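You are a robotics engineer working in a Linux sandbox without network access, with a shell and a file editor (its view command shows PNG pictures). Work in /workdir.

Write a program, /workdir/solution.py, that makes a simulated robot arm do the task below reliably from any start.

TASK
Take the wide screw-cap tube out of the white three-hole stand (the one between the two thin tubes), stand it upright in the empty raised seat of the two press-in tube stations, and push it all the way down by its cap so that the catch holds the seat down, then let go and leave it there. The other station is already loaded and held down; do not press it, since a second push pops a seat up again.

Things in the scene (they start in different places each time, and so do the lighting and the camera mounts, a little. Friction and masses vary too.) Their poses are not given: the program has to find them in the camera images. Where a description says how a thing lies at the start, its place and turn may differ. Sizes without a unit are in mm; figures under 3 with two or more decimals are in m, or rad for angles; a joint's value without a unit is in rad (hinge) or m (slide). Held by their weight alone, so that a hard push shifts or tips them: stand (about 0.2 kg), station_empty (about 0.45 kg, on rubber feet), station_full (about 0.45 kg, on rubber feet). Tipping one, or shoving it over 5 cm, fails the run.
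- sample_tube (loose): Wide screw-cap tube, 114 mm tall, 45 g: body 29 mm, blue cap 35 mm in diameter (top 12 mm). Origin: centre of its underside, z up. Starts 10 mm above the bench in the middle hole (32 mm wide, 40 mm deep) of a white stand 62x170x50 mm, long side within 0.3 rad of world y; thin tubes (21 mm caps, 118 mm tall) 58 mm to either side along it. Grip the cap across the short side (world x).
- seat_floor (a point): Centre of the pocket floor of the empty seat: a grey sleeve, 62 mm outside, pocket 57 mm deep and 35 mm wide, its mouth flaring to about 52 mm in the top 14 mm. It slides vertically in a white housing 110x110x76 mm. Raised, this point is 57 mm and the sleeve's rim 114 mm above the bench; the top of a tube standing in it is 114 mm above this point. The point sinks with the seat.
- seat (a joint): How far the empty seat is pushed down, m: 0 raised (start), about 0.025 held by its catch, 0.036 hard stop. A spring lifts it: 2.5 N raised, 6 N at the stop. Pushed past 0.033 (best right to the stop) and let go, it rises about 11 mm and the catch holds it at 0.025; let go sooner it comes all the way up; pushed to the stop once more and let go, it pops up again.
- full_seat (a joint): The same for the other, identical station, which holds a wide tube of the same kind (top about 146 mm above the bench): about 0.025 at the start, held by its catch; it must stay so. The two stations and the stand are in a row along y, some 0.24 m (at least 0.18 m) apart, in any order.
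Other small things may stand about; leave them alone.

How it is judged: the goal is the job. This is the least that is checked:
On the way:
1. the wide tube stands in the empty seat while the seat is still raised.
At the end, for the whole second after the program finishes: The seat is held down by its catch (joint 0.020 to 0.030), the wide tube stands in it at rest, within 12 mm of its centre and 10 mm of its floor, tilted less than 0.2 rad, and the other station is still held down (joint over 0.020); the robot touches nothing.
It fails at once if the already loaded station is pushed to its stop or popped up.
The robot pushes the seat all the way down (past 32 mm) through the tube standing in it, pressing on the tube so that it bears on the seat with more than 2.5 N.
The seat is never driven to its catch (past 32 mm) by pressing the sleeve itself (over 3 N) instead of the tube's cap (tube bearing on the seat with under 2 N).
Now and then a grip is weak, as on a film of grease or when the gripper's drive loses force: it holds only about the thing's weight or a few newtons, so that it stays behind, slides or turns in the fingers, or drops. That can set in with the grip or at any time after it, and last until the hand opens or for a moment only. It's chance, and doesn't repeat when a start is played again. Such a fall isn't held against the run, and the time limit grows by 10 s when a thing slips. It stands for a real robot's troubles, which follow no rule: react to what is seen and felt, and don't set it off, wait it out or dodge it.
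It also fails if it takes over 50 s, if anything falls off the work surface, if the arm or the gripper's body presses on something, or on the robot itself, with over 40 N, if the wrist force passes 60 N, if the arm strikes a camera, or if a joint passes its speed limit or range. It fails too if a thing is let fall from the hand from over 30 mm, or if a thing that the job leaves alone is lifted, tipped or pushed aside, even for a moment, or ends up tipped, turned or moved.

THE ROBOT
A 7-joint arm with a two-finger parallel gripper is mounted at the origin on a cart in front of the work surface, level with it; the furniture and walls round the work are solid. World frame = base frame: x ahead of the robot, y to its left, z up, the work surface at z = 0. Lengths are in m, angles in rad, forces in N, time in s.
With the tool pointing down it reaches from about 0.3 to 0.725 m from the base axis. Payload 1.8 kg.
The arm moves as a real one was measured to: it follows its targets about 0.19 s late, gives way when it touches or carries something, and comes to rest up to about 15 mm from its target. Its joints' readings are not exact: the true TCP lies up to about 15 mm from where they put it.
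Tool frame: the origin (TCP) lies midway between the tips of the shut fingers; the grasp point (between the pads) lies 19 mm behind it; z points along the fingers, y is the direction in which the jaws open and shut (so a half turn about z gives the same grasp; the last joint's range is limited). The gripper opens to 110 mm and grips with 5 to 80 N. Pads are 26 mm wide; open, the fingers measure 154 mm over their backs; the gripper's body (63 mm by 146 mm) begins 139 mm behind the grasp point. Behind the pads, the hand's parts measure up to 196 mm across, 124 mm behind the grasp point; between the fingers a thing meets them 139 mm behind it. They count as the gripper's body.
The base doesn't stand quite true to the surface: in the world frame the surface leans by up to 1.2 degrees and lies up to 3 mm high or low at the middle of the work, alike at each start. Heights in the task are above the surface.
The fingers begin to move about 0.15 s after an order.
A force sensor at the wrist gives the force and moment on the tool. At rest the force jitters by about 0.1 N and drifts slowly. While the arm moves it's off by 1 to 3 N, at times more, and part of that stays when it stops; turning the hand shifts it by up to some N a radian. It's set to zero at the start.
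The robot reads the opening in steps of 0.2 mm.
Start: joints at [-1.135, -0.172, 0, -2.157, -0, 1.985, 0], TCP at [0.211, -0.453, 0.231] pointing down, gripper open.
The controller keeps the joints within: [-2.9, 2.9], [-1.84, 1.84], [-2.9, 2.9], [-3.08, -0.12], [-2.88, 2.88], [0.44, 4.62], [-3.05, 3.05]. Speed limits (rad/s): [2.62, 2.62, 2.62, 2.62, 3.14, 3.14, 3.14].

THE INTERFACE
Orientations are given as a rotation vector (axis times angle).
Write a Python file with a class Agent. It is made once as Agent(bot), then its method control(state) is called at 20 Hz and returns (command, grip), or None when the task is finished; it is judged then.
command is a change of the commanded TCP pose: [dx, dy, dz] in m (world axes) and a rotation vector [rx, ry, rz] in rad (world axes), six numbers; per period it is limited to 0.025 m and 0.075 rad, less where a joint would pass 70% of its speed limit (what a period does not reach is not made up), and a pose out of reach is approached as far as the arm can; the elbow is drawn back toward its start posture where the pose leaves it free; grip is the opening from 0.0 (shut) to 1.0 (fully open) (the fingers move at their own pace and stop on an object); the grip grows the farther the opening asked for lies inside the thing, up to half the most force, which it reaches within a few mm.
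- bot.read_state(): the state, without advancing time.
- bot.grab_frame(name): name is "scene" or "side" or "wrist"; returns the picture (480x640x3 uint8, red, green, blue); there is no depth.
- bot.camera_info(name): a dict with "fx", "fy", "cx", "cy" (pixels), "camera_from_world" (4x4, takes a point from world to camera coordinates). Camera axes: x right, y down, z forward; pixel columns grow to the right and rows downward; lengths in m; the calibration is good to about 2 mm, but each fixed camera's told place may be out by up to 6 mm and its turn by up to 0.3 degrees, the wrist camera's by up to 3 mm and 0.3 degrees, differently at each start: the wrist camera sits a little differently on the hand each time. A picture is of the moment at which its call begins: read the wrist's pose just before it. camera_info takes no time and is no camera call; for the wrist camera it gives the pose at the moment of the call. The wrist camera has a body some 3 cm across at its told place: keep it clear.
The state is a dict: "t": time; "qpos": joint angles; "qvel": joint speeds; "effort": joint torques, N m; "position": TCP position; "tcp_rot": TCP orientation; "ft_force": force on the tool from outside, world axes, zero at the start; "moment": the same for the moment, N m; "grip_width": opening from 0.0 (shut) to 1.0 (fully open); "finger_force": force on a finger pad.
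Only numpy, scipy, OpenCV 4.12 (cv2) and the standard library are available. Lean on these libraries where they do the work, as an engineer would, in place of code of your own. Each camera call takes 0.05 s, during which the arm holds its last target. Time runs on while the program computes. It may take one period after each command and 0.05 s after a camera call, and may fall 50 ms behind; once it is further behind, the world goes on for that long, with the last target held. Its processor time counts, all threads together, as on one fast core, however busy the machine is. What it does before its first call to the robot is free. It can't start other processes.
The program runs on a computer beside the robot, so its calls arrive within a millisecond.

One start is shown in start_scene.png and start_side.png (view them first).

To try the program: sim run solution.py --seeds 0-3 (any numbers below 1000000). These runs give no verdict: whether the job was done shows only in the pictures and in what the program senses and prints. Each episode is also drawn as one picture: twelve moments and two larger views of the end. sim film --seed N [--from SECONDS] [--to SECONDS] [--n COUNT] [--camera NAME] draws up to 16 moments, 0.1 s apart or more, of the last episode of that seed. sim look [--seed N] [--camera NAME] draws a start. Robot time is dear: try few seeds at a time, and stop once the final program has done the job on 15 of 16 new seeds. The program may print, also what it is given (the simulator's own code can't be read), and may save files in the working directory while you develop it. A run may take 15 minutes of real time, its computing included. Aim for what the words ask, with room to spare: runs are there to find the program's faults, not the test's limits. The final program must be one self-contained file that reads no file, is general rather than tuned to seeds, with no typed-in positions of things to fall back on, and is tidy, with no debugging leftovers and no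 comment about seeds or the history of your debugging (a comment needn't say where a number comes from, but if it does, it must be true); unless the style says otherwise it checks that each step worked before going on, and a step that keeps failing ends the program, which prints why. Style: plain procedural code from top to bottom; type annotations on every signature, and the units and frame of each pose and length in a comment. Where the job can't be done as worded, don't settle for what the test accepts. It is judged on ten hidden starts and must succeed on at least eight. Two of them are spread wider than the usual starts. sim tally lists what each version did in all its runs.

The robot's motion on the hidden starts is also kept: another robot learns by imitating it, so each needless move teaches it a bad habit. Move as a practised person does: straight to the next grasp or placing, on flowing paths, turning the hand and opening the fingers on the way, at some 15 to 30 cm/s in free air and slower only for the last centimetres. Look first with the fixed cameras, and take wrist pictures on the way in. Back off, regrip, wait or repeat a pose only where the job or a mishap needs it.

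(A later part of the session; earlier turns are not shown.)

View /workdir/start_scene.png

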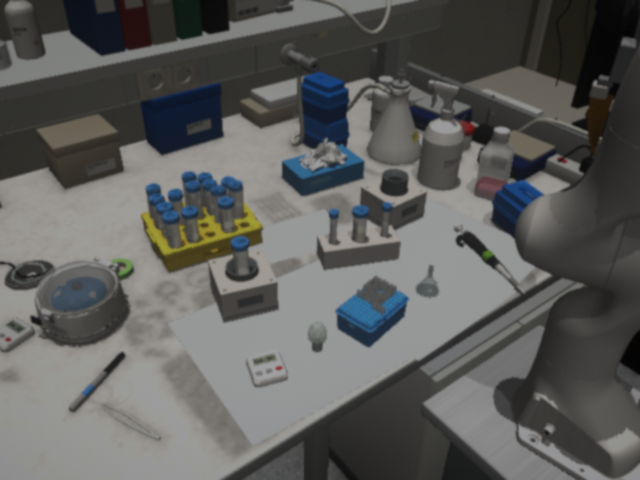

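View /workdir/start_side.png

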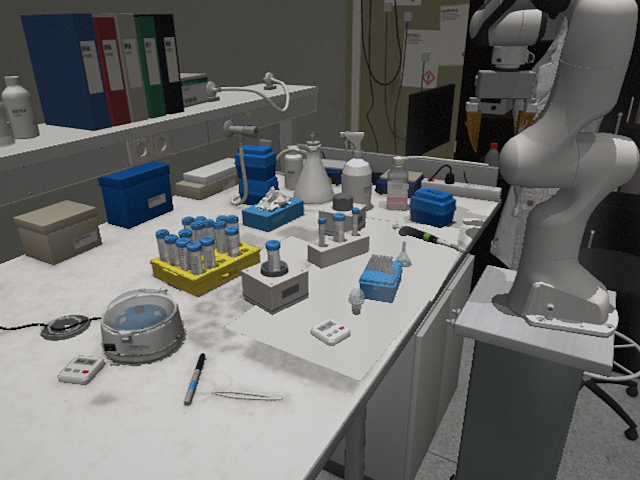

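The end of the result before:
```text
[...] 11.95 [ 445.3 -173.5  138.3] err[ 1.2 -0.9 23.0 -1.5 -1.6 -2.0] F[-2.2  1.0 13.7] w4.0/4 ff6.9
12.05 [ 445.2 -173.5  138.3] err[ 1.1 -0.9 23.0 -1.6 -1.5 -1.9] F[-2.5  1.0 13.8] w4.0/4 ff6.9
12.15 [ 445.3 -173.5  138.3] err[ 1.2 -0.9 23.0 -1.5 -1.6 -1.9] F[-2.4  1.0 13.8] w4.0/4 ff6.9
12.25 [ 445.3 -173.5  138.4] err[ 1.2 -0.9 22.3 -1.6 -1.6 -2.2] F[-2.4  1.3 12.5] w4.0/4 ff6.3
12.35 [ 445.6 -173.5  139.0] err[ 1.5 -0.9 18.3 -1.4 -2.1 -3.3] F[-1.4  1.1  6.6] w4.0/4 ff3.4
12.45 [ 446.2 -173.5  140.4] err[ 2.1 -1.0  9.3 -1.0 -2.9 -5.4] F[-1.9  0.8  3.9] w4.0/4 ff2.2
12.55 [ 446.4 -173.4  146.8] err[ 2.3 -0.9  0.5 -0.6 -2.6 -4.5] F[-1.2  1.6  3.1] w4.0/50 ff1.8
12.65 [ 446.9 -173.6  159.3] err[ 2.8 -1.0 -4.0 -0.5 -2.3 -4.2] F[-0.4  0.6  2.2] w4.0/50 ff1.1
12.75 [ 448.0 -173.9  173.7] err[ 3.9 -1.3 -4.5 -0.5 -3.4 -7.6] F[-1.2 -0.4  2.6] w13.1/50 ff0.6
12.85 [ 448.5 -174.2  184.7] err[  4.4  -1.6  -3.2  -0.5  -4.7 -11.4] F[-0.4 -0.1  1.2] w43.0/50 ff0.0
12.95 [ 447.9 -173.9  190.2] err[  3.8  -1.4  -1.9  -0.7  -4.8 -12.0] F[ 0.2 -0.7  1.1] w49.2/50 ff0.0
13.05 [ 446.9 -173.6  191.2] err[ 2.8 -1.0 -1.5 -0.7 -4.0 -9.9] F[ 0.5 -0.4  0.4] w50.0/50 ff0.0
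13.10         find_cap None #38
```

View /workdir/pics/film_20_0.png

```bash
cd /workdir; cat > pv.py <<'E'
import pickle,sys,numpy as np,cv2
L,E,Pc=pickle.load(open(sys.argv[1],'rb'));crop=sys.argv[2]=='c';ims=[]
for k in sys.argv[3:]:
    t,n,v=Pc[int(k)];im=v['image'][...,::-1].copy()
    if crop: im=cv2.resize(im[150:370,215:435],None,fx=2.5,fy=2.5,interpolation=cv2.INTER_CUBIC)
    cv2.putText(im,'%s %.2f'%(k,t),(5,20),0,.7,(0,0,255),2);ims.append(im)
while len(ims)%3: ims.append(ims[0]*0)
cv2.imwrite('pics/v.png',np.vstack([np.hstack(ims[i:i+3]) for i in range(0,len(ims),3)]))
E
python3 pv.py runs/9754463559.pkl c 12 13 17 28 34 36 37 38
```

View /workdir/pics/v.png

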